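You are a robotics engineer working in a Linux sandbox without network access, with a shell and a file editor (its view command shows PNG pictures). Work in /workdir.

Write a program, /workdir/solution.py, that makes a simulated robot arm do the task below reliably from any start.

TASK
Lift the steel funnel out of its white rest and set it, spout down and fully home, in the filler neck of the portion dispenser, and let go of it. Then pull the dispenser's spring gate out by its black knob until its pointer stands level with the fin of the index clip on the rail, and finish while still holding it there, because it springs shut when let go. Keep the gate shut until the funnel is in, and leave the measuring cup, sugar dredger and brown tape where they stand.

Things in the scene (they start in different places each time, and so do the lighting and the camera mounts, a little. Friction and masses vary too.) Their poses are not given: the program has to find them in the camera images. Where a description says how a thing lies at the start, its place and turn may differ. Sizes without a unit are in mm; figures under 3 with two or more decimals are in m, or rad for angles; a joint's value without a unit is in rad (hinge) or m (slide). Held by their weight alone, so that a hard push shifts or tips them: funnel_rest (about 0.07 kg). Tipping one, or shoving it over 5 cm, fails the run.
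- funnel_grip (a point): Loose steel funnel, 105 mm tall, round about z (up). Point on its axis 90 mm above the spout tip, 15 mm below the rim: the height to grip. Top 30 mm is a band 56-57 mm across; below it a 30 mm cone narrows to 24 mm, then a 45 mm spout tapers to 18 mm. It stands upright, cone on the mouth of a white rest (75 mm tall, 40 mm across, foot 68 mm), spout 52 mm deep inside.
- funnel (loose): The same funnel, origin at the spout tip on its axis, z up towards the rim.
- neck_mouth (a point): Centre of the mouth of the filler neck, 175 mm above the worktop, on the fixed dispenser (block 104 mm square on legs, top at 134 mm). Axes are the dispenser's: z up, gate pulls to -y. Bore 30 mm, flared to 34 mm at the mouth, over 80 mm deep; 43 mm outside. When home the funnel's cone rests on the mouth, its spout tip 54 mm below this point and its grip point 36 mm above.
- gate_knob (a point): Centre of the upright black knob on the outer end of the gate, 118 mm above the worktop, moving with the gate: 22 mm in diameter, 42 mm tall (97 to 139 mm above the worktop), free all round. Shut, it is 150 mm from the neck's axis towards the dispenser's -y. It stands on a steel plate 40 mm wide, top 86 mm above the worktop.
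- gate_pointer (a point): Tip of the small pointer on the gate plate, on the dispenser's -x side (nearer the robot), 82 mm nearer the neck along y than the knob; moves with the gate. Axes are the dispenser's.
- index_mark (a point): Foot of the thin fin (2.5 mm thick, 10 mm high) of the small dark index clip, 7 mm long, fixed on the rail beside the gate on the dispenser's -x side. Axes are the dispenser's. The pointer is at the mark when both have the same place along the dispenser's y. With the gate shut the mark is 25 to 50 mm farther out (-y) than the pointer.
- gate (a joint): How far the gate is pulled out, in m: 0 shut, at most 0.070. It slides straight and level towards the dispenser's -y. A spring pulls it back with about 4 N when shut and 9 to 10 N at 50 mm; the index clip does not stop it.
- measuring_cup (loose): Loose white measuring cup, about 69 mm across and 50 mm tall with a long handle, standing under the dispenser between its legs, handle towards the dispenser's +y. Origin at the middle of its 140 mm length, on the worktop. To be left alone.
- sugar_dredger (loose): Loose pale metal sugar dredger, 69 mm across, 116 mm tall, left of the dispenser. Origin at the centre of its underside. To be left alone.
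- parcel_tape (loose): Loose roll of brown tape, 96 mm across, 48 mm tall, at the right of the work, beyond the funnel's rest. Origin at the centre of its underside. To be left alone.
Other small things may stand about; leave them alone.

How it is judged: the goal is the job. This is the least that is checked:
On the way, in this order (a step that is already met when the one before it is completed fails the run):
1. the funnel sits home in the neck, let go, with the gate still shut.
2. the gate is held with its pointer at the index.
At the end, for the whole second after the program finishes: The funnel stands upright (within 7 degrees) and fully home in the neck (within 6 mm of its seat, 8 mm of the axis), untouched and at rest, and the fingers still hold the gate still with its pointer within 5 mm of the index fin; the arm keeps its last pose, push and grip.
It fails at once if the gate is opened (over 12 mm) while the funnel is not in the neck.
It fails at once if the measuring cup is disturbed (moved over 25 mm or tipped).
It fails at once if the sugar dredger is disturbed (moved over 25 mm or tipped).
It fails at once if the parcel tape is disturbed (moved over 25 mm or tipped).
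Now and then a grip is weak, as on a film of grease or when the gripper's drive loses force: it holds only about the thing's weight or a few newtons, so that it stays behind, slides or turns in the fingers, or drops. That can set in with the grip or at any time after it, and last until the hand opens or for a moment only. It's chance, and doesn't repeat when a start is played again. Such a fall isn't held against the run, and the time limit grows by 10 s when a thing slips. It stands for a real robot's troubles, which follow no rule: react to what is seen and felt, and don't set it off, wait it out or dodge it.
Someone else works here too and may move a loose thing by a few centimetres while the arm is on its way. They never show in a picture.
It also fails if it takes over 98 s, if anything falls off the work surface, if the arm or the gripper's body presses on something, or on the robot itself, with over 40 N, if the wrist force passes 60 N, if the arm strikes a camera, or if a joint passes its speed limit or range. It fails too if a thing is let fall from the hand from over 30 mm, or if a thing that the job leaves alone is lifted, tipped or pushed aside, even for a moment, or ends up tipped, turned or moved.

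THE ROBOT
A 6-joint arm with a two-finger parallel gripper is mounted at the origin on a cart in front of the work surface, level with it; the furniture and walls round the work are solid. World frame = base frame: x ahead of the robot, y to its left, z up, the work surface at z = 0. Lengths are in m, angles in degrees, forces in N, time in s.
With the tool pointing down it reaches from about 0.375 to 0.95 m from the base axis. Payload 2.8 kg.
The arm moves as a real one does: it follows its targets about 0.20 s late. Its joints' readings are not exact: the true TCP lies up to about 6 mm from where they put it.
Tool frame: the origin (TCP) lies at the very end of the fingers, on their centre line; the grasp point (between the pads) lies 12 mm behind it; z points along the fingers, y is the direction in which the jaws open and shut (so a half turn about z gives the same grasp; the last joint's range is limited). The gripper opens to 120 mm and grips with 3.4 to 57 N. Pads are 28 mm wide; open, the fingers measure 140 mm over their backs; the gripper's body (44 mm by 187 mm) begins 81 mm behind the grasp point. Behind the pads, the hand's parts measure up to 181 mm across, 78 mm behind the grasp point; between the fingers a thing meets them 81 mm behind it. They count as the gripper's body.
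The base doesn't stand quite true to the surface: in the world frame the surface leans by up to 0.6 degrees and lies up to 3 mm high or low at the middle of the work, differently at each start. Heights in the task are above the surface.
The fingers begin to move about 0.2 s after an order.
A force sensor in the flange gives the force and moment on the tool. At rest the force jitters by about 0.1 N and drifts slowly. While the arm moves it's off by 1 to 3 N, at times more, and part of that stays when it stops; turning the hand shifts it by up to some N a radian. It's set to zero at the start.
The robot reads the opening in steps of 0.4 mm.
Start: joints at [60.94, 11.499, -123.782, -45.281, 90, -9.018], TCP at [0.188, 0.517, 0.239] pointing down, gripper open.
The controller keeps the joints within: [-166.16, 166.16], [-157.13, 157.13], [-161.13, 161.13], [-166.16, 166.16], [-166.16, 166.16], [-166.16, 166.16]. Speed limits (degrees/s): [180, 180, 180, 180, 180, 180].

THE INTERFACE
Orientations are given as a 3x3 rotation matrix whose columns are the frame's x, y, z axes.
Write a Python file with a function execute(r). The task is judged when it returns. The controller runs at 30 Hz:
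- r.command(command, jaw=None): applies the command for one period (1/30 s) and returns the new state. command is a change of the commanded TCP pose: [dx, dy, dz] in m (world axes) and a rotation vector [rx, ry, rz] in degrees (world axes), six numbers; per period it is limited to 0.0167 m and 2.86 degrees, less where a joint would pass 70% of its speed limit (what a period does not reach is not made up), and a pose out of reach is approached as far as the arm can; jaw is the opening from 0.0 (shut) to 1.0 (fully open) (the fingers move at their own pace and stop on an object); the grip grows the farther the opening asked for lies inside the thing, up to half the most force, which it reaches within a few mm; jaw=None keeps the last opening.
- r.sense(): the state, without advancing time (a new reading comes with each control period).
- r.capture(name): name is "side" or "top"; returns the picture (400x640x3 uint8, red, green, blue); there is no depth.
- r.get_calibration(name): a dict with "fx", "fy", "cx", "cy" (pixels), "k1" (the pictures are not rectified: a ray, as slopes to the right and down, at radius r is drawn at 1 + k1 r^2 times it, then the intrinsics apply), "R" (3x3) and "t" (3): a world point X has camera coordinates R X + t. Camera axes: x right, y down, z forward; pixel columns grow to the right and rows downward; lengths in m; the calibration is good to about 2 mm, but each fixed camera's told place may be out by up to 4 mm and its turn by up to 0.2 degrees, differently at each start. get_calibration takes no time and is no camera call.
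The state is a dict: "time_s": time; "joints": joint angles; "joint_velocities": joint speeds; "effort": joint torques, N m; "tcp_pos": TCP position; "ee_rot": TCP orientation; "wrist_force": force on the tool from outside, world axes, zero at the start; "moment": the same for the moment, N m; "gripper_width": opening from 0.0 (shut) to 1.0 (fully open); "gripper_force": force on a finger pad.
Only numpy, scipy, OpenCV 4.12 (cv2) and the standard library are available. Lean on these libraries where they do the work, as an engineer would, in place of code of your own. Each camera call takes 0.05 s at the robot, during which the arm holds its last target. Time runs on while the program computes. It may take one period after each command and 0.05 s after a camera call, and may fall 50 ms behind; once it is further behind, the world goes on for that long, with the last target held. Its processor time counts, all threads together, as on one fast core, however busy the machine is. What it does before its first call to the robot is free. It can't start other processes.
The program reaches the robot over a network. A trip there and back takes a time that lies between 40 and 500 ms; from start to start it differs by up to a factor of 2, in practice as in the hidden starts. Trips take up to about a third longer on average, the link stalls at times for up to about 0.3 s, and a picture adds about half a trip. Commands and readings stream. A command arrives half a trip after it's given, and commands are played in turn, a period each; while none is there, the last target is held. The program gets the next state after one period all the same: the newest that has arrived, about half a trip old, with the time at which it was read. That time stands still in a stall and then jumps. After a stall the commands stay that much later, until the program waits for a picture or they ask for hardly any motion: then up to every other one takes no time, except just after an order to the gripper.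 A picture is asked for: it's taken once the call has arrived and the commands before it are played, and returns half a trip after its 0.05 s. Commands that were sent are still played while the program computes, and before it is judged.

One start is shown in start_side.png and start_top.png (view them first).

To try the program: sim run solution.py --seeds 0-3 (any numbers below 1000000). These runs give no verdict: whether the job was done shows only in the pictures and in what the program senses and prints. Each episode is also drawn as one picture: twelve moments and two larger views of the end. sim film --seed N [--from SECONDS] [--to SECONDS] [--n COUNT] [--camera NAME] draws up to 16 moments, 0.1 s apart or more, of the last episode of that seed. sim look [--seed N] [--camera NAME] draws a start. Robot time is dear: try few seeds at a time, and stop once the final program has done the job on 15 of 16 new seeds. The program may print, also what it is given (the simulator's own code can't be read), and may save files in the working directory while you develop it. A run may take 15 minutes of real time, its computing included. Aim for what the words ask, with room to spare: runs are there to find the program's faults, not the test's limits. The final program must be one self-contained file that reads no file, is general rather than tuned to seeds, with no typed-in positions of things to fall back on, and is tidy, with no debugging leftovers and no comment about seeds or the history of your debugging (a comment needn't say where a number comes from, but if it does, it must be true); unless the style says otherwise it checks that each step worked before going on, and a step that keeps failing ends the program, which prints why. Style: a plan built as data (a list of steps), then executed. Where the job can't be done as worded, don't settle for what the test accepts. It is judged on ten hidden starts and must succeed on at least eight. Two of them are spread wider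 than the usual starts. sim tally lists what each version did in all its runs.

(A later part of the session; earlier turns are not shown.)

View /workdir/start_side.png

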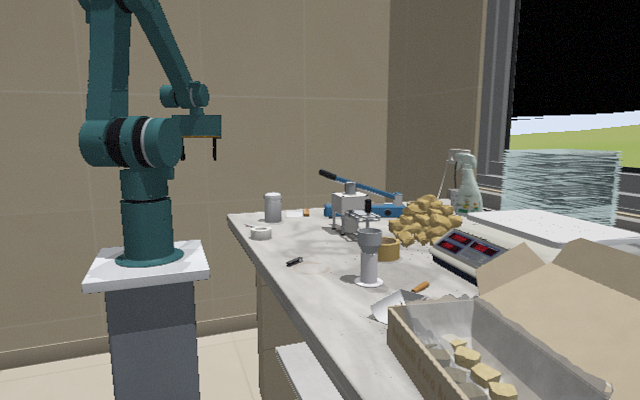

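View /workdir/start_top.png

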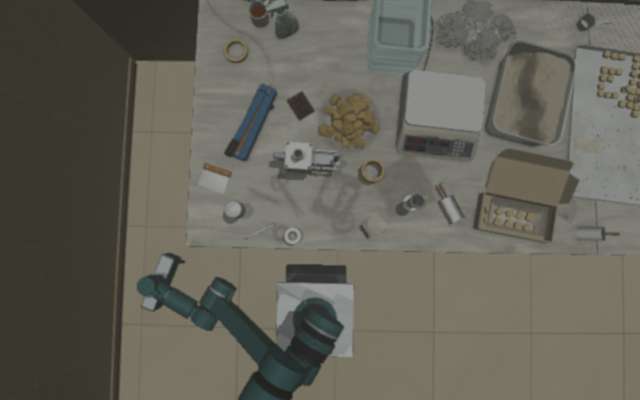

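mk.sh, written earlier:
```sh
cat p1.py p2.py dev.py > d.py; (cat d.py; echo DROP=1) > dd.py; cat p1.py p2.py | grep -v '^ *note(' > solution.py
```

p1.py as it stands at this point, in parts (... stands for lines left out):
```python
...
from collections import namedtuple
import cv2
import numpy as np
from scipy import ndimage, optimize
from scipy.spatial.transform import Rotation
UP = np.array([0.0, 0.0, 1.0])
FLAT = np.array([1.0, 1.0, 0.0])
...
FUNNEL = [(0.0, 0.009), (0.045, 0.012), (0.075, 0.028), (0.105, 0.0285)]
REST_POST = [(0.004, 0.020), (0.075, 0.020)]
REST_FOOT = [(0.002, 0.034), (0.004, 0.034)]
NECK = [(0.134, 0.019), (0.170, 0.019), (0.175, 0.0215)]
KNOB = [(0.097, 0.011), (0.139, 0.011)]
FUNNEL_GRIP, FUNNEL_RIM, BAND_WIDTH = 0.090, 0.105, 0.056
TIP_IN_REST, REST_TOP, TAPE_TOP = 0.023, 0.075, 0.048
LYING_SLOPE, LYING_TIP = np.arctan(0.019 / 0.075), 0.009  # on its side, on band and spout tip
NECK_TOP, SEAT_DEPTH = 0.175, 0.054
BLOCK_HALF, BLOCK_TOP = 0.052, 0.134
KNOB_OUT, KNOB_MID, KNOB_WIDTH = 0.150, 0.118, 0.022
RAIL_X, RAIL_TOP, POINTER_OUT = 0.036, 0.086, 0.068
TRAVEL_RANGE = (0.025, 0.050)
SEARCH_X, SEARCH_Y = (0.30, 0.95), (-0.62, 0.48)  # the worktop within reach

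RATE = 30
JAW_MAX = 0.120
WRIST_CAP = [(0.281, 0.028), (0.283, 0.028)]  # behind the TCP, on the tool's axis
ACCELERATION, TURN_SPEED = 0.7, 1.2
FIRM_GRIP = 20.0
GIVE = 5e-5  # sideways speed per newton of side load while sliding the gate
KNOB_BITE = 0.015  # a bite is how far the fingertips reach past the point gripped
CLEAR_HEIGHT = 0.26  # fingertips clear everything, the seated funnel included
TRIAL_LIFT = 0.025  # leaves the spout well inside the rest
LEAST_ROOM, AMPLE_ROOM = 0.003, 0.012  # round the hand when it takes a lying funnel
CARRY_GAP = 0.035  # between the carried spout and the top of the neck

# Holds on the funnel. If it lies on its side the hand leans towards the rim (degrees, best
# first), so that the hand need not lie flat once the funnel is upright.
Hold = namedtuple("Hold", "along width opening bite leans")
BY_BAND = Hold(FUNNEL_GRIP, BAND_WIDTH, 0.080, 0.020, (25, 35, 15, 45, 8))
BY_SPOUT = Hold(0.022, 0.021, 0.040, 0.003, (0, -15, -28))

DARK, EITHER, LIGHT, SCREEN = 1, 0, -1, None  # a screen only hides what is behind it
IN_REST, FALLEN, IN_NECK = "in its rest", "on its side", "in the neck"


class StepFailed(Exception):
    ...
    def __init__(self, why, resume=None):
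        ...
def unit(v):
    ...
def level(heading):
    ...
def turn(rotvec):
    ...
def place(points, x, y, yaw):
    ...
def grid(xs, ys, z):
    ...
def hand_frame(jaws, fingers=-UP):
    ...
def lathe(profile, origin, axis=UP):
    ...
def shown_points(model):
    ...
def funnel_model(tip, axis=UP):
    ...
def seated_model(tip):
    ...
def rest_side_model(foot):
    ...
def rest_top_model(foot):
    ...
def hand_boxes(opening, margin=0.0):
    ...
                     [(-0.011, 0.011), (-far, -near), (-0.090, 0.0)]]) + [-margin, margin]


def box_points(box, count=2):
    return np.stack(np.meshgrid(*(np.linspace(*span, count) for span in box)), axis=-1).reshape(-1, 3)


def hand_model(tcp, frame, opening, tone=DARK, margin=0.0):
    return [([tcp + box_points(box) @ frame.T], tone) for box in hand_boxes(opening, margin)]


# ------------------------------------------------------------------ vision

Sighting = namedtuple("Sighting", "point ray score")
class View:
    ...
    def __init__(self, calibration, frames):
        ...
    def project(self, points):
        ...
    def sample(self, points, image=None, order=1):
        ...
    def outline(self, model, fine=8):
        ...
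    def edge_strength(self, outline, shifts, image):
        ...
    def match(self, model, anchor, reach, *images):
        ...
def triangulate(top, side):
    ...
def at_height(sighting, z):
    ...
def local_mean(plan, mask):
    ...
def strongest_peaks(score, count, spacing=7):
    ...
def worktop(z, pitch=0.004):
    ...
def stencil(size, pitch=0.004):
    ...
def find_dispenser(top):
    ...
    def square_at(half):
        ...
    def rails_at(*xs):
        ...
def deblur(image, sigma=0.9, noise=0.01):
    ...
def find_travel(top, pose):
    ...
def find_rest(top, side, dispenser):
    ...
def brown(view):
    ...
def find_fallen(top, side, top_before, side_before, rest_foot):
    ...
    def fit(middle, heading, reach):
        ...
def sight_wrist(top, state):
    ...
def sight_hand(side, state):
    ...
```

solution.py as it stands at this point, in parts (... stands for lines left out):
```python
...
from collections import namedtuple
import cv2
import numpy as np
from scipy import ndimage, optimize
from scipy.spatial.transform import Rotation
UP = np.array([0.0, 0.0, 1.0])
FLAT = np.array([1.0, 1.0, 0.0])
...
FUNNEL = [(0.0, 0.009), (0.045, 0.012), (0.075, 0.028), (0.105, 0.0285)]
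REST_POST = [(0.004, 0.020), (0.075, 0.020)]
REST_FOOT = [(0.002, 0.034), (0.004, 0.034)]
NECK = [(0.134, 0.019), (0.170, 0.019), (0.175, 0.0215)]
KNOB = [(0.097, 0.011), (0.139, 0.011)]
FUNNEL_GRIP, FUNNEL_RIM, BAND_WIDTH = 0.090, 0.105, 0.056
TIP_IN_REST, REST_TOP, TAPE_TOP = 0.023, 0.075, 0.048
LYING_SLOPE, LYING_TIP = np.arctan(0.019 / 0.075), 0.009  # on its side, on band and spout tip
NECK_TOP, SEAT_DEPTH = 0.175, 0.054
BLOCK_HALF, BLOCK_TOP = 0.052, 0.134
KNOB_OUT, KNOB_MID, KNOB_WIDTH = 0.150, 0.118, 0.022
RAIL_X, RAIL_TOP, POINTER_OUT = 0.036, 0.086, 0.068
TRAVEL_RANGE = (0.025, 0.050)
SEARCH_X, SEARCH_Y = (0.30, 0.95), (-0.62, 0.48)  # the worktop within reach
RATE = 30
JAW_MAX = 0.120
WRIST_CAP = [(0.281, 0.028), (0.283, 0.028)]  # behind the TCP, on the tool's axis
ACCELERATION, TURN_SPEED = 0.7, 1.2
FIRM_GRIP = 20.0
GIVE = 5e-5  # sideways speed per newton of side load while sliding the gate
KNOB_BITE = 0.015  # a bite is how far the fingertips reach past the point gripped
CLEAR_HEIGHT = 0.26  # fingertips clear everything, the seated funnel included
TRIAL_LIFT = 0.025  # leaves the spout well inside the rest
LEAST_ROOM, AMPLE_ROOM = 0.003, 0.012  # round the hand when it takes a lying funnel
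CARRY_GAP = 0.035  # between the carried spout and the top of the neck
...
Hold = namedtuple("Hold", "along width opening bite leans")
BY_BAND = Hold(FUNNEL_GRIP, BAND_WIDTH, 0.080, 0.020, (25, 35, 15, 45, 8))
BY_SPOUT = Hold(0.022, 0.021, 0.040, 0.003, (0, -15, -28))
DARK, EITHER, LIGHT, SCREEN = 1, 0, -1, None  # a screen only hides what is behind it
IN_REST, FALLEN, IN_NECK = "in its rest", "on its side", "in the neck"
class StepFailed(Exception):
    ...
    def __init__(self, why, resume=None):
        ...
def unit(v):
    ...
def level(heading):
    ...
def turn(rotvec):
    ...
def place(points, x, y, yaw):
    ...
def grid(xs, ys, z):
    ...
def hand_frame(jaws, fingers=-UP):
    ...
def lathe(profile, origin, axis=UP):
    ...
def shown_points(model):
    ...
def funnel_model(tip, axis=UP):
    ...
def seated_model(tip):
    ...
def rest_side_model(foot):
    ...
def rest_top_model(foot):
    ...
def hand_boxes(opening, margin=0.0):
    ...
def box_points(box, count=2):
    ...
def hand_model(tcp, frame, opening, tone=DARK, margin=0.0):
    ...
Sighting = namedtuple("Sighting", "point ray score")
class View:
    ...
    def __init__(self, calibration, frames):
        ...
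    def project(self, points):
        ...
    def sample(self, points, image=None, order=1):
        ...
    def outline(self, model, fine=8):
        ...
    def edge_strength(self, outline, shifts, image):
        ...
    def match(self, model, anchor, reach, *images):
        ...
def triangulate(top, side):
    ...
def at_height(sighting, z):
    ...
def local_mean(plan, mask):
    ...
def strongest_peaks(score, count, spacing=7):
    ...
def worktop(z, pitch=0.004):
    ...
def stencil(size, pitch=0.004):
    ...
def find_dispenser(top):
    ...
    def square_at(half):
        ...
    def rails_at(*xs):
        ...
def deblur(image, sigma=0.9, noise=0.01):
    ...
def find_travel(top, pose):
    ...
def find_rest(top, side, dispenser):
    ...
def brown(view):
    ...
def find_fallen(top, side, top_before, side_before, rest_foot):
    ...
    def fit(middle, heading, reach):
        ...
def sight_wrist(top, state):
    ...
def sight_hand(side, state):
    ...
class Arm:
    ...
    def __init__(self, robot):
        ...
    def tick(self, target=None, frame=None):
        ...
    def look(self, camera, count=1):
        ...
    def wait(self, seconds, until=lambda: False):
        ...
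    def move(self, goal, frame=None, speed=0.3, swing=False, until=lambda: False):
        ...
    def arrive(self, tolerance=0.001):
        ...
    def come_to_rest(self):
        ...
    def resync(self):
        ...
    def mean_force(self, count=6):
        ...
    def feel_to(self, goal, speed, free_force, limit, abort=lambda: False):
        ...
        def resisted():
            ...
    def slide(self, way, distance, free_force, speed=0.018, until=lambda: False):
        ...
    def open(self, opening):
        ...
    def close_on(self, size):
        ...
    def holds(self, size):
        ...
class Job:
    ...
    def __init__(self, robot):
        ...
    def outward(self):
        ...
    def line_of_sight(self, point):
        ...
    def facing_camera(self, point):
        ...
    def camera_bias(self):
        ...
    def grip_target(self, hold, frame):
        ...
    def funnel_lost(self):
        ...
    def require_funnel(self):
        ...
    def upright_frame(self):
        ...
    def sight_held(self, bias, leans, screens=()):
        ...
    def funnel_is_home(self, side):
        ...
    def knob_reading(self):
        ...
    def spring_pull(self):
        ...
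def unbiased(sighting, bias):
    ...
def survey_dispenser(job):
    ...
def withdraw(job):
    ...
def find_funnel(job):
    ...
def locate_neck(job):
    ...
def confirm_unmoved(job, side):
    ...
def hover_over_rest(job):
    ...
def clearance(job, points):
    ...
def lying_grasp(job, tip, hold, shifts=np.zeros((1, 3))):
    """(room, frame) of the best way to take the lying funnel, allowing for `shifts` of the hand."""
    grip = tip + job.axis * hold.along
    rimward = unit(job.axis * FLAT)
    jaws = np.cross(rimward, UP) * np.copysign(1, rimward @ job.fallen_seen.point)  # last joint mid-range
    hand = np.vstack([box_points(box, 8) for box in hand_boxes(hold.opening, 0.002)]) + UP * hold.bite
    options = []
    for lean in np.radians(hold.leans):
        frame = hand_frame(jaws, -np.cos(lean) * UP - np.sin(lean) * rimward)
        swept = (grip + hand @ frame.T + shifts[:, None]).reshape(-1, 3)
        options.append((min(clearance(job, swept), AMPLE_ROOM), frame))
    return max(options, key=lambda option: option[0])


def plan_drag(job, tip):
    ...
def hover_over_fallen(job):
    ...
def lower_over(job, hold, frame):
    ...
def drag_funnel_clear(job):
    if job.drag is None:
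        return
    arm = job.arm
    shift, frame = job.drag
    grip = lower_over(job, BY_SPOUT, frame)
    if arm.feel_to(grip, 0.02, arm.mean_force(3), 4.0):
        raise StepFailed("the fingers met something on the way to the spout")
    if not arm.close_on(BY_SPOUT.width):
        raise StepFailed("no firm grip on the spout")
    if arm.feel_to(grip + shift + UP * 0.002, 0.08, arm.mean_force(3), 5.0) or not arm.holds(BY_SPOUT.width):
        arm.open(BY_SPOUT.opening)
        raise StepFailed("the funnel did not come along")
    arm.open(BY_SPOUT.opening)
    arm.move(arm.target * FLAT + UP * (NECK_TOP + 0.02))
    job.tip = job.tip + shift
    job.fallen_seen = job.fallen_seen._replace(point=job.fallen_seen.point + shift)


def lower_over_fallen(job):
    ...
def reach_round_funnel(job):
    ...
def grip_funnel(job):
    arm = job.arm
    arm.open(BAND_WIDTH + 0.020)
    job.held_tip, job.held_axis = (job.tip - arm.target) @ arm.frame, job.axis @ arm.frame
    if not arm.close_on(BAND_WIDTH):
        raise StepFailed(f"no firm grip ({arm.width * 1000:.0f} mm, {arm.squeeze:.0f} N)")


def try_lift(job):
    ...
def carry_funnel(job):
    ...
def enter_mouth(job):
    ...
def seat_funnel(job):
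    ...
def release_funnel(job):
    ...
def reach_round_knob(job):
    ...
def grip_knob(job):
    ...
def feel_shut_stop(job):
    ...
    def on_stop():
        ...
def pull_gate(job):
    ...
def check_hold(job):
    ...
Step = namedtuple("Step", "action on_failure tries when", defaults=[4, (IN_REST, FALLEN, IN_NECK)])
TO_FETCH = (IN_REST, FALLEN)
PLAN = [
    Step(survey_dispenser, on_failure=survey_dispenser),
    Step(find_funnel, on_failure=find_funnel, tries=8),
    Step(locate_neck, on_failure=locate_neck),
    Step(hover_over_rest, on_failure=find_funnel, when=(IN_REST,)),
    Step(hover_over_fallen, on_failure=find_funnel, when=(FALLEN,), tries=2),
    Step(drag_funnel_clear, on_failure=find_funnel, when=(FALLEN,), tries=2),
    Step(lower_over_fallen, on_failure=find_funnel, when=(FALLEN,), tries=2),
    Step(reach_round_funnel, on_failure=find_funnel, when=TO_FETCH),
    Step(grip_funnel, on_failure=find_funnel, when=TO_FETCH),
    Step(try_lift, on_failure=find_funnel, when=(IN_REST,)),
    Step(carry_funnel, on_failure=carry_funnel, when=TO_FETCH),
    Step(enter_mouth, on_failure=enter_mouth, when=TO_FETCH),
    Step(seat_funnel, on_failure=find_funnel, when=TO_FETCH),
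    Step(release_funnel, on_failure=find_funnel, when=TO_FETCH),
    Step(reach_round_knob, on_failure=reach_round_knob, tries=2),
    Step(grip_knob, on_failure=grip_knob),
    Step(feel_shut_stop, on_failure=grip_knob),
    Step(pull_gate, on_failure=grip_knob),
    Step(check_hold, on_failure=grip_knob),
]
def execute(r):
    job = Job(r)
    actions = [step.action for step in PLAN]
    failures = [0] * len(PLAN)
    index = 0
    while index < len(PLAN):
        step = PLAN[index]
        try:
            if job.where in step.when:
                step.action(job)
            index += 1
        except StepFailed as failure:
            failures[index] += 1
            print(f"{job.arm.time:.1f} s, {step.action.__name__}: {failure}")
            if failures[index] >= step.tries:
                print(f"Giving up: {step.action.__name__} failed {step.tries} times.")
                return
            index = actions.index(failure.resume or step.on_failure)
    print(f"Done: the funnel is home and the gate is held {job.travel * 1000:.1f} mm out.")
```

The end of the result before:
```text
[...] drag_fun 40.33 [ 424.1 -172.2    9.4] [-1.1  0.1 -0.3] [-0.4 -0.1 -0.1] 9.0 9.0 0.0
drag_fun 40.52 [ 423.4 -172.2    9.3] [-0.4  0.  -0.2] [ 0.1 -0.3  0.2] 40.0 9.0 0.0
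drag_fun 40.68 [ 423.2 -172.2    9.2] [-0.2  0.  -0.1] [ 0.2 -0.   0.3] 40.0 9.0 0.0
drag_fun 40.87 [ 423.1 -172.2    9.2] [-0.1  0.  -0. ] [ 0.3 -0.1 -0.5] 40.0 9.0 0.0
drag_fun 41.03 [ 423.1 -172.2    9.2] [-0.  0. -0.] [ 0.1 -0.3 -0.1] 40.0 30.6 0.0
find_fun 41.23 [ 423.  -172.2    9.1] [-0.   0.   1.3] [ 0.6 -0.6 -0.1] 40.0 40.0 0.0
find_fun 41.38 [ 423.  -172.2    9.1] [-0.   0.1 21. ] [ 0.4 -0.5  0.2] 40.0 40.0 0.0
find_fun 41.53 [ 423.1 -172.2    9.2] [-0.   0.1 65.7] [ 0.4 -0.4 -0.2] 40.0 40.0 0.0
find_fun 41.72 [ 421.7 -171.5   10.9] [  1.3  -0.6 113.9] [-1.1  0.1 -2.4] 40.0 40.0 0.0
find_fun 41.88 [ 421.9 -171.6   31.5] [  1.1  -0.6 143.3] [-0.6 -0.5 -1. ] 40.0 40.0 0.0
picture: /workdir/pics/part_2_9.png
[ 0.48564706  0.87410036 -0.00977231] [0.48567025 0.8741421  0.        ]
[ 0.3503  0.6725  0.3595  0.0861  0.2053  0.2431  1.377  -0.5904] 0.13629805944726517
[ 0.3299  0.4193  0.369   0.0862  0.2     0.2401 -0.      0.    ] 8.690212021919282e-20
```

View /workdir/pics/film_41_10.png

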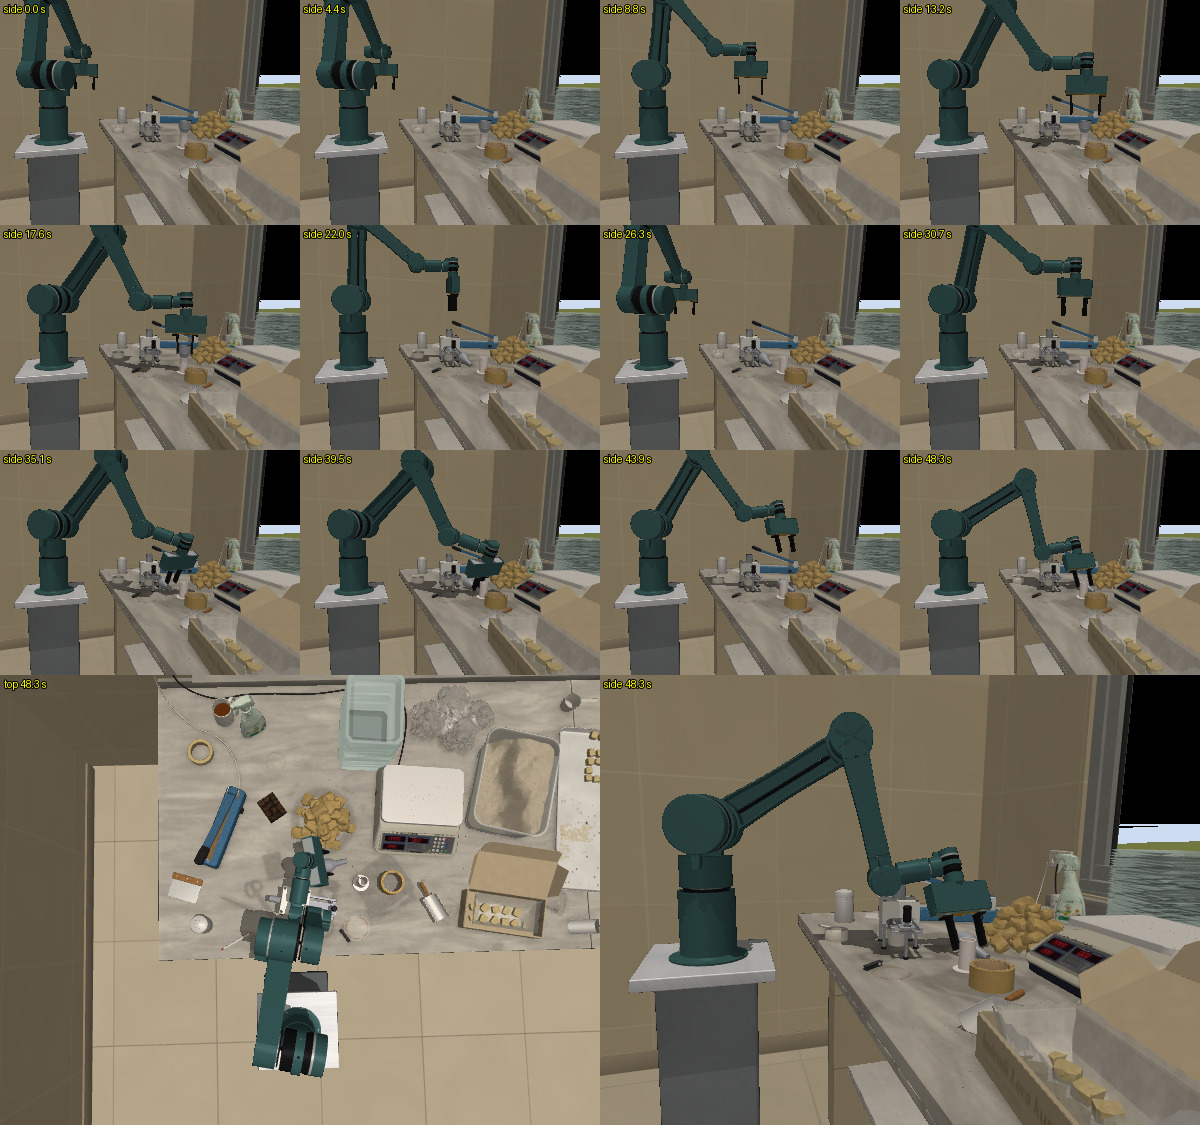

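```bash
cd /workdir; python3 - <<'E'
def rep(s,a,b):
    assert s.count(a)==1,a
    return s.replace(a,b)
s=open('p1.py').read()
s=rep(s,"Hold(0.022, 0.021, 0.040, 0.003, (0, -15, -28))","Hold(0.024, 0.021, 0.040, 0.005, (0, -15, -28))")
s=rep(s,"ACCELERATION, TURN","TOOL_LENGTH, WRIST_LINK, WRIST_OFFSET = 0.240, 0.200, 0.086\nACCELERATION, TURN")
s=rep(s,"def hand_model(",'''def wrist_points(tcp, frame):
    """Points on the housing of the fourth joint, which dips when the hand leans."""
    wrist = tcp - TOOL_LENGTH * frame[:, 2]
    base_angle = np.arctan2(wrist[1], wrist[0]) - np.arcsin(WRIST_OFFSET / np.hypot(*wrist[:2]))
    hinge = level(base_angle + np.pi / 2)
    joint = wrist - WRIST_LINK * unit(np.cross(frame[:, 2], hinge))
    return np.vstack(lathe([(h, 0.05) for h in np.linspace(-0.13, 0.05, 10)], joint, hinge))


def hand_model(''')
open('p1.py','w').write(s)
s=open('p2.py').read()
s=rep(s,"        swept = (grip + hand @ frame.T + shifts[:, None]).reshape(-1, 3)","        body = np.vstack([grip + hand @ frame.T, wrist_points(grip + hold.bite * frame[:, 2], frame)])\n        swept = (body + shifts[:, None]).reshape(-1, 3)")
s=rep(s,"    if arm.feel_to(grip + shift + UP * 0.002, 0.08, arm.mean_force(3), 5.0) or not arm.holds(BY_SPOUT.width):\n        arm.open(BY_SPOUT.opening)\n        raise StepFailed(\"the funnel did not come along\")\n    arm.open(BY_SPOUT.opening)\n","    snagged = arm.feel_to(grip + shift + UP * 0.002, 0.08, arm.mean_force(3), 5.0)\n    held = arm.holds(BY_SPOUT.width)\n    arm.open(BY_SPOUT.opening)\n    if snagged or not held:\n        raise StepFailed(\"the funnel did not come along\")\n")
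open('p2.py','w').write(s)
E
sh mk.sh; sim run dd.py --seeds 9-10 | grep -v -e camera_bias -e confirm_un
```

```text
seed 9: ran (81.96 s, 2.62 s of it while the program computed)
  peaks (forces smoothed over 0.04 s; joint_speed as a share of its limit): {'wrist_N': 13.31, 'joint_speed': 0.54}
  printed:
    data/r1011655.pkl
    3.7 survey_dispenser [0.5098 0.1197 0.2431] 0.028 [-0.0076  0.0021 -0.0022] 1.7207
    4.9 find_funnel [ 0.529  -0.224  -0.0003] 1.1681 1.4587
    8.9 locate_neck [0.5036 0.1177 0.1685] [0.0006 0.0003 0.0354]
    18.8 sight_held [-0.0011  0.001  -0.0027] [ 0.0007 -0.0008  1.    ] 1.8448 0.0561 28.4829
    21.0 s, carry_funnel: the funnel has slipped out of the fingers
    24.5 funnel_is_home [ 0.0072 -0.0035 -0.0108] 0.1529
    24.7 find_funnel [ 0.6709 -0.2293 -0.0022] 0.9761 0.7104
    25.9 find_funnel [ 0.5521 -0.1469  0.0092] [0.3631 0.8988 0.2456] 1.8768
    26.5 hover_over_fallen 0.0 (array([ 0.0376, -0.0706,  0.    ]), array([[ 0.3746,  0.9272, -0.    ],
           [ 0.9272, -0.3746, -0.    ],
           [-0.    ,  0.    , -1.    ]]))
    52.8 sight_held [ 0.0018 -0.0004  0.0039] [-0.0334  0.0106  0.9994] 1.1438 0.0564 28.3774
    59.9 seat_funnel False 0.008 [ 0.1703  0.2354 -0.2602]
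    62.0 seat_funnel True 0.0035 [-5.6777 -3.8658  6.1942]
    64.5 funnel_is_home [ 0.0009 -0.0002  0.0009] 1.0031
    65.0 reach_round_knob [-0.0012  0.0004 -0.0004] 2.0829
    74.1 feel_shut_stop 0.0012 4.1073 -0.0
    79.0 check_hold 0.0004 8.6212 [-1.9357  8.4023  4.304 ] 0.0213
    Done: the funnel is home and the gate is held 28.0 mm out.
seed 10: ran (33.55 s, 4.74 s of it while the program computed)
  peaks (forces smoothed over 0.04 s; joint_speed as a share of its limit): {'wrist_N': 2.1, 'joint_speed': 0.49}
  printed:
    data/r1004311.pkl
    3.4 survey_dispenser [ 0.5037  0.0008 -0.2037] 0.0475 [-0.0014  0.0008  0.0023] 1.2903
    4.5 find_funnel [ 0.5834 -0.269   0.0001] 1.2411 0.9089
    9.1 locate_neck [ 0.5009 -0.0025  0.1717] [-0.      0.0001  0.0379]
    18.8 sight_held [ 0.0005 -0.0005 -0.0059] [ 0.0022 -0.0013  1.    ] 1.8357 0.0549 28.5005
    21.1 s, carry_funnel: the funnel has slipped out of the fingers
    24.8 funnel_is_home [ 0.0066 -0.0027 -0.0026] 0.1406
    24.9 find_funnel [ 0.73   -0.3696  0.0014] 0.8735 0.7043
    26.9 find_funnel [ 0.571  -0.1576  0.009 ] [0.     0.9694 0.2456] 0.7656
    27.4 s, hover_over_fallen: the funnel lies where the hand has no room
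    28.5 funnel_is_home [-0.0058  0.0006 -0.013 ] 0.1363
    28.7 find_funnel [ 0.73   -0.3701  0.0015] 0.874 0.7074
    30.1 find_funnel [ 0.571  -0.1576  0.009 ] [0.     0.9694 0.2456] 0.7749
    30.5 s, hover_over_fallen: the funnel lies where the hand has no room
    Giving up: hover_over_fallen failed 2 times.
seed 9 drawn, picture: /workdir/pics/film_43_9.png
seed 10 drawn, picture: /workdir/pics/film_43_10.png
2 run
```

```bash
cd /workdir; python3 - <<'E'
def rep(s,a,b):
    assert s.count(a)==1,a
    return s.replace(a,b)
s=open('p2.py').read()
s=rep(s,'''    if not arm.close_on(BAND_WIDTH):
        raise StepFailed(f"no firm grip ({arm.width * 1000:.0f} mm, {arm.squeeze:.0f} N)")''','''    if not arm.close_on(BAND_WIDTH):
        on_band = abs(arm.width - BAND_WIDTH) < 0.004
        raise StepFailed(f"no firm grip ({arm.width * 1000:.0f} mm, {arm.squeeze:.0f} N)",
                         grip_funnel if on_band else None)''')
s=rep(s,'''    print(f"Done: the funnel is home and the gate is held {job.travel * 1000:.1f} mm out.")''','''    print(f"Done: funnel home; gate held {(job.knob_reading() - job.shut) * 1000:.1f} mm out against "
          f"{job.spring_pull():.1f} N, index at {job.travel * 1000:.1f} mm.")''')
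open('p2.py','w').write(s)
E
sh mk.sh; python3 -m pyflakes solution.py; awk 'length>110' solution.py; for n in $(grep -oE '\b[A-Z_]{3,}\b' solution.py | sort | uniq -c | awk '$1==1{print $2}'); do echo unused $n; done; sed -n 1,65p solution.py; sed -n '/- arm$/,/^def clearance/p;/^def grip_funnel/,/- plan$/p' solution.py
```

```text
unused BORDER_REPLICATE
unused CHAIN_APPROX_NONE
unused INTER_LINEAR
unused RETR_EXTERNAL
"""Set the funnel in the dispenser's neck, then hold the spring gate at the index clip.

Things are found by matching the outlines of simple 3-D models in the two
pictures. The hand is sighted in the same way, which ties both cameras to the
arm's own readings. The job itself is the list PLAN at the end of the file.
Lengths are in m, angles in rad, forces in N, times in s.
"""
from collections import namedtuple

import cv2
import numpy as np
from scipy import ndimage, optimize
from scipy.spatial.transform import Rotation

UP = np.array([0.0, 0.0, 1.0])
FLAT = np.array([1.0, 1.0, 0.0])

# Round things, as (height, radius) profiles.
FUNNEL = [(0.0, 0.009), (0.045, 0.012), (0.075, 0.028), (0.105, 0.0285)]
REST_POST = [(0.004, 0.020), (0.075, 0.020)]
REST_FOOT = [(0.002, 0.034), (0.004, 0.034)]
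NECK = [(0.134, 0.019), (0.170, 0.019), (0.175, 0.0215)]
KNOB = [(0.097, 0.011), (0.139, 0.011)]

FUNNEL_GRIP, FUNNEL_RIM, BAND_WIDTH = 0.090, 0.105, 0.056
TIP_IN_REST, REST_TOP, TAPE_TOP = 0.023, 0.075, 0.048
LYING_SLOPE, LYING_TIP = np.arctan(0.019 / 0.075), 0.009  # on its side, on band and spout tip
NECK_TOP, SEAT_DEPTH = 0.175, 0.054
BLOCK_HALF, BLOCK_TOP = 0.052, 0.134
KNOB_OUT, KNOB_MID, KNOB_WIDTH = 0.150, 0.118, 0.022
RAIL_X, RAIL_TOP, POINTER_OUT = 0.036, 0.086, 0.068
TRAVEL_RANGE = (0.025, 0.050)
SEARCH_X, SEARCH_Y = (0.30, 0.95), (-0.62, 0.48)  # the worktop within reach

RATE = 30
JAW_MAX = 0.120
WRIST_CAP = [(0.281, 0.028), (0.283, 0.028)]  # behind the TCP, on the tool's axis
TOOL_LENGTH, WRIST_LINK, WRIST_OFFSET = 0.240, 0.200, 0.086
ACCELERATION, TURN_SPEED = 0.7, 1.2
FIRM_GRIP = 20.0
GIVE = 5e-5  # sideways speed per newton of side load while sliding the gate
KNOB_BITE = 0.015  # a bite is how far the fingertips reach past the point gripped
CLEAR_HEIGHT = 0.26  # fingertips clear everything, the seated funnel included
TRIAL_LIFT = 0.025  # leaves the spout well inside the rest
LEAST_ROOM, AMPLE_ROOM = 0.003, 0.012  # round the hand when it takes a lying funnel
CARRY_GAP = 0.035  # between the carried spout and the top of the neck

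# Holds on the funnel. If it lies on its side the hand leans towards the rim (degrees, best
# first), so that the hand need not lie flat once the funnel is upright.
Hold = namedtuple("Hold", "along width opening bite leans")
BY_BAND = Hold(FUNNEL_GRIP, BAND_WIDTH, 0.080, 0.020, (25, 35, 15, 45, 8))
BY_SPOUT = Hold(0.024, 0.021, 0.040, 0.005, (0, -15, -28))

DARK, EITHER, LIGHT, SCREEN = 1, 0, -1, None  # a screen only hides what is behind it
IN_REST, FALLEN, IN_NECK = "in its rest", "on its side", "in the neck"


class StepFailed(Exception):
    """A step did not do what it should; `resume` names the step to go on from."""

    def __init__(self, why, resume=None):
        super().__init__(why)
        self.resume = resume


# --------------------------------------------------------------------- arm

class Arm:
    """Smooth moves of the commanded pose, and the newest readings."""

    def __init__(self, robot):
        self.robot = robot
        self.state = robot.sense()
        self.target, self.frame = np.array(self.state["tcp_pos"]), np.array(self.state["ee_rot"])
        self.opening = JAW_MAX

    pos = property(lambda self: self.state["tcp_pos"])
    force = property(lambda self: self.state["wrist_force"])
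    width = property(lambda self: self.state["gripper_width"] * JAW_MAX)
    squeeze = property(lambda self: self.state["gripper_force"])
    time = property(lambda self: self.state["time_s"])

    def tick(self, target=None, frame=None):
        target = self.target if target is None else target
        frame = self.frame if frame is None else frame
        spin = Rotation.from_matrix(frame @ self.frame.T).as_rotvec(degrees=True)
        self.state = self.robot.command(np.r_[target - self.target, spin], self.opening / JAW_MAX)
        self.target, self.frame = target, frame

    def look(self, camera, count=1):
        frames = [self.robot.capture(camera) for _ in range(count)]
        self.state = self.robot.sense()
        return View(self.robot.get_calibration(camera), frames)

    def wait(self, seconds, until=lambda: False):
        """Hold the pose; True as soon as `until` is met, False if the time runs out."""
        for _ in range(round(seconds * RATE)):
            self.tick()
            if until():
                return True
        return False

    def move(self, goal, frame=None, speed=0.3, swing=False, until=lambda: False):
        """Go straight, or swing round the base; True if `until` cut the move short."""
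        start, frame0 = self.target, self.frame
        spin = np.zeros(3) if frame is None else Rotation.from_matrix(frame @ frame0.T).as_rotvec()
        sweep = np.arctan2(goal[1], goal[0]) - np.arctan2(start[1], start[0]) if swing else 0.0
        shift = turn(-UP * sweep) @ goal - start
        length = np.hypot(np.linalg.norm(shift), sweep * max(np.hypot(*start[:2]), np.hypot(*goal[:2])))
        angle = np.linalg.norm(spin)
        ramp = max(min(speed / ACCELERATION, np.sqrt(length / ACCELERATION)), min(angle, 0.5), 0.1)
        duration = ramp + max(ramp, length / speed, angle / TURN_SPEED)
        t = np.arange(0.5, duration * RATE) / RATE
        pace = np.sin(np.pi / 2 * np.clip(np.minimum(t, duration - t) / ramp, 0, 1)) ** 2
        for s in np.cumsum(pace) / pace.sum():
            self.tick(turn(UP * sweep * s) @ (start + s * shift), turn(s * spin) @ frame0)
            if until():
                return True
        return False

    def arrive(self, tolerance=0.001):
        self.wait(2.5, lambda: np.linalg.norm(self.pos - self.target) < tolerance)
        if np.linalg.norm(self.pos - self.target) > tolerance + 0.003:
            self.resync()
            raise StepFailed("the arm did not reach its target")

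    def come_to_rest(self):
        self.wait(0.6)
        for _ in range(12):
            pos, time = self.pos, self.time
            self.wait(1.0, lambda: self.time > time + 0.15)
            if np.linalg.norm(self.pos - pos) < 0.0002:
                return

    def resync(self):
        """The controller's target can't be read, but a free arm at rest stands on it."""
        self.come_to_rest()
        self.target, self.frame = np.array(self.pos), np.array(self.state["ee_rot"])

    def mean_force(self, count=6):
        readings = []
        for _ in range(count):
            self.tick()
            readings.append(self.force)
        return np.mean(readings, axis=0)

    def feel_to(self, goal, speed, free_force, limit, abort=lambda: False):
        """Move to `goal`; if something resists, go back to where it was met and return True."""
        if np.linalg.norm(goal - self.target) < 0.0002:
            return False
        way = unit(goal - self.target)

        def resisted():
            return (free_force - self.force) @ way > limit or abort()

        if not self.move(goal, speed=speed, until=resisted):
            self.wait(1.5, lambda: resisted() or (goal - self.pos) @ way < 0.001)
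        met = resisted()
        if met:
            self.move(self.target + way * ((self.pos - self.target) @ way))
        return met

    def slide(self, way, distance, free_force, speed=0.018, until=lambda: False):
        """Move along a guide, giving way to side loads and slowing down while they are high."""
        ticks = 0
        while distance > 0:
            load = self.force - free_force
            load -= way * (load @ way)
            ticks += 1
            ease = min(1.0, ticks / 12, max(0.15, 1.4 - np.linalg.norm(load) / 15))
            advance = min(distance, speed * ease / RATE)
            distance -= advance
            self.tick(self.target + way * advance + load * GIVE / RATE)
            if until():
                return True
        return False

    def open(self, opening):
        self.opening = opening
        if not self.wait(2.5, lambda: abs(self.width - opening) < 0.003):
            raise StepFailed("the fingers did not open")

    def close_on(self, size):
        """Close slowly, so that the thing is eased to the middle, and then squeeze."""
        while self.opening > size - 0.012:
            self.opening -= 0.030 / RATE
            self.tick()
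        return self.wait(1.5, lambda: self.holds(size))

    def holds(self, size):
        return abs(self.width - size + 0.001) < 0.003 and self.squeeze > FIRM_GRIP


# ------------------------------------------------------------------- steps

class Job:
    """What the steps find out and hand on to one another."""

    def __init__(self, robot):
        self.arm = Arm(robot)
        self.lookout = self.arm.target, self.arm.frame  # from here the arm hides nothing
        self.where = IN_REST                    # where the funnel was last found
        self.misses = 0                         # times the spout has missed the mouth
        self.free_force = None                  # wrist force just before a contact
        # As the cameras have it:
        self.top = self.side = None             # the first views
        self.dispenser = self.travel = None     # (x, y, yaw); gate travel to the index
        self.lid_seen = self.rest_seen = None   # top and side sightings
        self.fallen_seen = self.clutter = None  # top sighting of the spout tip; brown pixels
        self.neck_bias = self.pick_bias = None  # see camera_bias
        self.drift_limit = 0.0022               # a larger shift in the side view is a moved rest
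        # As the arm has it:
        self.mouth = self.rest_foot = None
        self.tip = self.axis = None             # the funnel where it is picked up
        self.drag = None                        # see plan_drag
        self.held_tip = self.held_axis = None   # the funnel in the tool frame
        self.knob_grip = self.shut = None       # TCP target at the knob; knob reading when shut

    @property
    def outward(self):
        return level(self.dispenser[2] - np.pi / 2)

    def line_of_sight(self, point):
        """Level direction in which the side camera sees `point`."""
        return unit((point - self.side.eye) * FLAT)

    def facing_camera(self, point):
        return hand_frame(np.cross(self.line_of_sight(point), UP))

    def camera_bias(self):
        """Sighting minus reading of the TCP for the top and the side camera; the side view."""
        arm, bias = self.arm, []
        for camera, sight in (("top", sight_wrist), ("side", sight_hand)):
            view = arm.look(camera)
            seen = sight(view, arm.state)
            if seen.score < 0.9:
                raise StepFailed(f"the {camera} camera does not show the hand")
            bias.append(seen.point - arm.pos)
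        return bias, view

    def grip_target(self, hold, frame):
        return self.tip + self.axis * hold.along + frame[:, 2] * hold.bite

    def funnel_lost(self):
        return self.arm.width < BAND_WIDTH - 0.010

    def require_funnel(self):
        if self.funnel_lost():
            raise StepFailed("the funnel has slipped out of the fingers", find_funnel)

    def upright_frame(self):
        """The nearest orientation of the hand in which the held funnel is upright."""
        return Rotation.align_vectors(UP, self.arm.frame @ self.held_axis)[0].as_matrix() @ self.arm.frame

    def sight_held(self, bias, leans, screens=()):
        """Update the funnel's pose in the hand from the side view; return how far it has slid."""
        arm = self.arm
        side = arm.look("side")
        self.require_funnel()
        tcp, frame = arm.pos + bias[1], arm.state["ee_rot"]
        screens = hand_model(tcp, frame, arm.width, SCREEN, 0.005) + list(screens)
        grip = tcp + frame @ (self.held_tip + self.held_axis * FUNNEL_GRIP)
        fits = []
        for lean in np.radians(leans):
            axis = turn(self.line_of_sight(grip) * lean) @ frame @ self.held_axis
            for slide in np.arange(-0.005, 0.031, 0.005):
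                tip = grip - axis * (FUNNEL_GRIP + slide)
                fits.append((side.match(screens + funnel_model(tip, axis), tip, 0.003), axis, lean))
        seen, axis, _ = max(fits, key=lambda fit: fit[0].score * (1 - 0.7 * abs(fit[2])))
        if seen.score < 0.55:
            raise StepFailed("the side camera does not show the funnel in the fingers")
        slid = (tcp + frame @ self.held_tip - seen.point)[2]
        self.held_tip, self.held_axis = (seen.point - tcp) @ frame, axis @ frame
        return slid

    def funnel_is_home(self, side):
        mouth = self.mouth + self.neck_bias[1]
        tip = mouth - UP * SEAT_DEPTH
        model = [(lathe(NECK, mouth - UP * NECK_TOP), SCREEN)] + funnel_model(tip)
        seen = side.match(model, tip, 0.012, side.rgb - self.side.rgb)
        return seen.score > 0.6 and np.linalg.norm(seen.point - tip) < 0.006

    def knob_reading(self):
        """Place of the gripped knob along the gate's travel."""
        return (self.arm.pos - KNOB_BITE * self.arm.state["ee_rot"][:, 2]) @ self.outward

    def spring_pull(self):
        return (self.free_force - self.arm.force) @ self.outward


def unbiased(sighting, bias):
    return sighting._replace(point=sighting.point - bias)


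def survey_dispenser(job):
    job.top, job.side = job.arm.look("top", 4), job.arm.look("side", 2)
    job.dispenser = find_dispenser(job.top)
    job.travel = find_travel(job.top, job.dispenser)
    foot = place([0, 0, 0], *job.dispenser)
    centre = foot + UP * BLOCK_TOP
    span = (-BLOCK_HALF, BLOCK_HALF)
    lid = place(grid(span, span, BLOCK_TOP).reshape(-1, 3), *job.dispenser)
    job.lid_seen = (Sighting(centre, unit(centre - job.top.eye), None),
                    job.side.match([(lathe(NECK, foot), DARK), ([lid], LIGHT)], centre, 0.016))
    if job.lid_seen[1].score < 0.5:
        raise StepFailed("the side camera does not show the neck")


def withdraw(job):
    """Go back to the lookout. Shut fingers may be inside the funnel, so they rise before opening."""
    arm = job.arm
    if np.linalg.norm(arm.target - job.lookout[0]) < 0.02:
        return
    if not job.funnel_lost():
        arm.open(max(arm.opening, BY_BAND.opening))
    arm.move(arm.target * FLAT + UP * max(arm.target[2], CLEAR_HEIGHT))
    arm.opening = JAW_MAX
    arm.move(*job.lookout, speed=0.45, swing=True)
    arm.arrive(0.01)


def find_funnel(job):
    """Look for the funnel in the neck, in its rest and on the worktop."""
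    withdraw(job)
    top, side = job.arm.look("top"), job.arm.look("side")
    handled = job.held_tip is not None
    if handled and job.funnel_is_home(side):
        job.where = IN_NECK
        return
    above, beside = find_rest(top, side, job.dispenser)
    likeness = above.score ** 2 * beside.score
    if likeness > (0.85 if handled else 0.7):
        if job.rest_seen and np.linalg.norm(above.point - job.rest_seen[0].point) < 0.004:
            job.drift_limit += 0.002  # it is where it was, so the side view alone was too wary
        job.where, job.rest_seen, job.axis = IN_REST, (above, beside), UP
        return
    if not handled:
        raise StepFailed("the funnel is not to be seen")
    seen, axis = find_fallen(top, side, job.top, job.side, job.rest_seen[0].point)
    if seen.score < 0.5:
        raise StepFailed("the funnel is not in the neck, in its rest or on its side in view")
    later = job.arm.look("top")
    if top.sample(shown_points(funnel_model(seen.point, axis)), abs(later.grey - top.grey)).mean() > 4:
        raise StepFailed("the funnel is still rolling")
    job.where, job.fallen_seen, job.axis, job.clutter = FALLEN, seen, axis, brown(top)


def locate_neck(job):
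    """Show the hand over the neck, to learn where the mouth is in the arm's own readings."""
    if job.mouth is not None:
        return
    arm = job.arm
    over = place(UP * (NECK_TOP + 0.05), *job.dispenser)
    arm.move(over, job.facing_camera(over), speed=0.4, swing=True)
    arm.resync()
    job.neck_bias, _ = job.camera_bias()
    job.mouth = triangulate(*map(unbiased, job.lid_seen, job.neck_bias)) + UP * (NECK_TOP - BLOCK_TOP)


def confirm_unmoved(job, side):
    before = job.rest_seen[1]
    now = side.match(rest_side_model(before.point), before.point, 0.02)
    if np.linalg.norm(now.point - before.point) > job.drift_limit or now.score < 0.6 * before.score:
        raise StepFailed("the funnel is no longer where it was seen")


def hover_over_rest(job):
    arm = job.arm
    over = triangulate(*job.rest_seen) + UP * (TIP_IN_REST + FUNNEL_RIM + 0.025)
    arm.move(over * FLAT + UP * arm.target[2], job.facing_camera(over), speed=0.45, swing=True)
    arm.move(over)
    arm.arrive()
    job.pick_bias, side = job.camera_bias()
    confirm_unmoved(job, side)
    job.rest_foot = triangulate(*map(unbiased, job.rest_seen, job.pick_bias))
    job.tip = job.rest_foot + UP * TIP_IN_REST


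def clearance(job, points):
def grip_funnel(job):
    arm = job.arm
    arm.open(BAND_WIDTH + 0.020)
    job.held_tip, job.held_axis = (job.tip - arm.target) @ arm.frame, job.axis @ arm.frame
    if not arm.close_on(BAND_WIDTH):
        on_band = abs(arm.width - BAND_WIDTH) < 0.004
        raise StepFailed(f"no firm grip ({arm.width * 1000:.0f} mm, {arm.squeeze:.0f} N)",
                         grip_funnel if on_band else None)


def try_lift(job):
    """Lift a little and see that the funnel has come along; if not, set it back."""
    arm = job.arm
    start, held = arm.target, (job.held_tip, job.held_axis)
    arm.move(start + UP * TRIAL_LIFT)
    arm.arrive(0.003)
    slid = job.sight_held(job.pick_bias, [0], [(lathe(REST_POST, job.rest_seen[1].point), SCREEN)])
    job.held_tip, job.held_axis = held
    if slid > 0.007 or not arm.holds(BAND_WIDTH):
        arm.feel_to(start + UP * np.clip(slid, 0.002, TRIAL_LIFT), 0.015, arm.mean_force(3), 3.0)
        arm.open(JAW_MAX)
        raise StepFailed("the grip on the funnel is weak", reach_round_funnel)


def carry_funnel(job):
    """Bring the funnel upright over the neck."""
    arm = job.arm
    if job.where == IN_REST:  # the jaws centre it in depth, and the side camera sees it across
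        frame = hand_frame(-job.line_of_sight(job.mouth))
    else:  # with the jaws in line with the arm, the wrist leans sideways freely
        frame = job.upright_frame()
        jaws = unit(job.mouth * FLAT) * np.copysign(1, frame[:, 1] @ arm.target)
        frame = Rotation.align_vectors([UP, jaws], [UP, frame[:, 1]])[0].as_matrix() @ frame
    goal = job.mouth + UP * CARRY_GAP - frame @ job.held_tip
    arm.move(arm.target * FLAT + UP * goal[2], until=job.funnel_lost)
    job.require_funnel()
    arm.move(goal, frame, swing=True, until=job.funnel_lost)
    job.require_funnel()
    arm.arrive()


def enter_mouth(job):
    """Aim the spout as the side camera shows it, and feel it into the mouth."""
    arm = job.arm
    job.sight_held(job.neck_bias, [0, -2, 2, -5, 5, -9, 9, -14, 14])
    frame = job.upright_frame()
    nudge = job.line_of_sight(job.mouth) * (0.0, 0.007, -0.007)[job.misses % 3]
    at_mouth = job.mouth + nudge - frame @ job.held_tip
    arm.move(at_mouth + UP * 0.007, frame, until=job.funnel_lost)
    arm.arrive()
    free = job.free_force = arm.mean_force(3)
    blocked = (arm.feel_to(at_mouth - UP * 0.006, 0.008, free, 3.0, job.funnel_lost)
               or arm.feel_to(at_mouth - UP * 0.030, 0.025, free, 4.0, job.funnel_lost))
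    job.require_funnel()
    if blocked and (at_mouth - arm.target)[2] < 0.012:
        job.misses += 1
        arm.move(at_mouth + UP * CARRY_GAP)
        arm.arrive()
        raise StepFailed("the spout missed the mouth")


def seat_funnel(job):
    """Lower the cone on to the mouth, giving way sideways wherever it rubs."""
    arm = job.arm
    seat = (job.mouth - arm.frame @ job.held_tip)[2] - SEAT_DEPTH
    for _ in range(6):
        speed, floor = (0.012, seat + 0.008) if arm.target[2] > seat + 0.012 else (0.004, seat - 0.001)
        met = arm.feel_to(arm.target * FLAT + UP * floor, speed, job.free_force, 2.0, job.funnel_lost)
        push = arm.mean_force() - job.free_force
        job.require_funnel()
        sideways = np.linalg.norm(push * FLAT)
        if arm.target[2] < seat + 0.005 or (met and push[2] > 3 * sideways + 2):
            break
        if sideways > 1.5:
            arm.move(arm.target + 0.0012 * unit(push * FLAT))
    arm.wait(0.3)


def release_funnel(job):
    arm = job.arm
    job.require_funnel()
    arm.open(BAND_WIDTH + 0.030)
    arm.move(arm.target * FLAT + UP * CLEAR_HEIGHT)
    arm.arrive(0.01)
    if not job.funnel_is_home(arm.look("side")):
        raise StepFailed("the funnel is not home in the neck")


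def reach_round_knob(job):
    """The jaws close along the gate's travel, so that a finger, not friction, takes the spring."""
    arm = job.arm
    foot = job.mouth - UP * NECK_TOP + job.outward * KNOB_OUT
    seen = arm.look("side").match([(lathe(KNOB, foot + job.neck_bias[1]), DARK)], foot, 0.008)
    if seen.score < 1.0:
        raise StepFailed("the side camera does not show the knob")
    # Erring outward, the closing jaws draw the gate a little rather than press on its stop.
    job.knob_grip = seen.point + UP * (KNOB_MID - KNOB_BITE) + job.outward * 0.003
    over = job.knob_grip * FLAT + UP * CLEAR_HEIGHT
    arm.move(arm.target * FLAT + UP * CLEAR_HEIGHT)
    arm.move(over, hand_frame(job.outward), swing=True)
    arm.opening = KNOB_WIDTH + 0.030
    arm.arrive(0.004)
    if arm.feel_to(job.knob_grip, 0.12, arm.mean_force(3), 7.0):
        arm.move(over)
        raise StepFailed("the fingers met something on the way to the knob")


def grip_knob(job):
    """Take a fresh grip, easing the gate back first if it is already drawn."""
    arm = job.arm
    drawn = (arm.target - job.knob_grip) @ job.outward
    if abs(drawn) > 0.001:
        arm.slide(-job.outward * np.sign(drawn), abs(drawn), job.free_force, speed=0.03)
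        arm.wait(0.3)
    arm.open(KNOB_WIDTH + 0.024)
    arm.wait(0.2)
    job.free_force = arm.mean_force()
    if not arm.close_on(KNOB_WIDTH):
        raise StepFailed(f"no firm grip ({arm.width * 1000:.0f} mm, {arm.squeeze:.0f} N)")


def feel_shut_stop(job):
    """The gate's zero is where its stop takes the spring's pull off the hand."""
    arm = job.arm
    trace = []

    def on_stop():
        trace.append((job.spring_pull(), job.knob_reading()))
        return trace[-1][0] < -1.5

    arm.wait(0.2)
    if job.spring_pull() < 2.0:
        arm.slide(job.outward, 0.015, job.free_force, speed=0.005, until=lambda: job.spring_pull() > 2.0)
        arm.come_to_rest()
    if job.spring_pull() < 1.0:
        raise StepFailed("the gate's spring is not felt")
    if not arm.slide(-job.outward, 0.020, job.free_force, speed=0.005, until=on_stop):
        raise StepFailed("the gate's stop was not felt")
    if not arm.holds(KNOB_WIDTH):
        raise StepFailed("the grip on the knob is weak")
    pull, reading = np.array(trace).T
    job.shut = reading[np.argsort(abs(pull))[:3]].mean()


def pull_gate(job):
    """The arm gives under the spring, so pull in stages until the reading is right."""
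    arm = job.arm
    for _ in range(6):
        short = job.shut + job.travel - job.knob_reading()
        if abs(short) < 0.0006:
            return
        arm.slide(job.outward * np.sign(short), abs(short), job.free_force,
                  until=lambda: not arm.holds(KNOB_WIDTH))
        arm.come_to_rest()
        if not arm.holds(KNOB_WIDTH):
            raise StepFailed("the grip on the knob is weak")


def check_hold(job):
    arm = job.arm
    if arm.wait(0.4, lambda: not arm.holds(KNOB_WIDTH)):
        raise StepFailed("the grip on the knob is weak")
    if job.spring_pull() < 3.0:
        raise StepFailed("the gate's spring is not felt")
    if abs(job.shut + job.travel - job.knob_reading()) > 0.0015:
        raise StepFailed("the gate is not at the index", pull_gate)


# -------------------------------------------------------------------- plan
```

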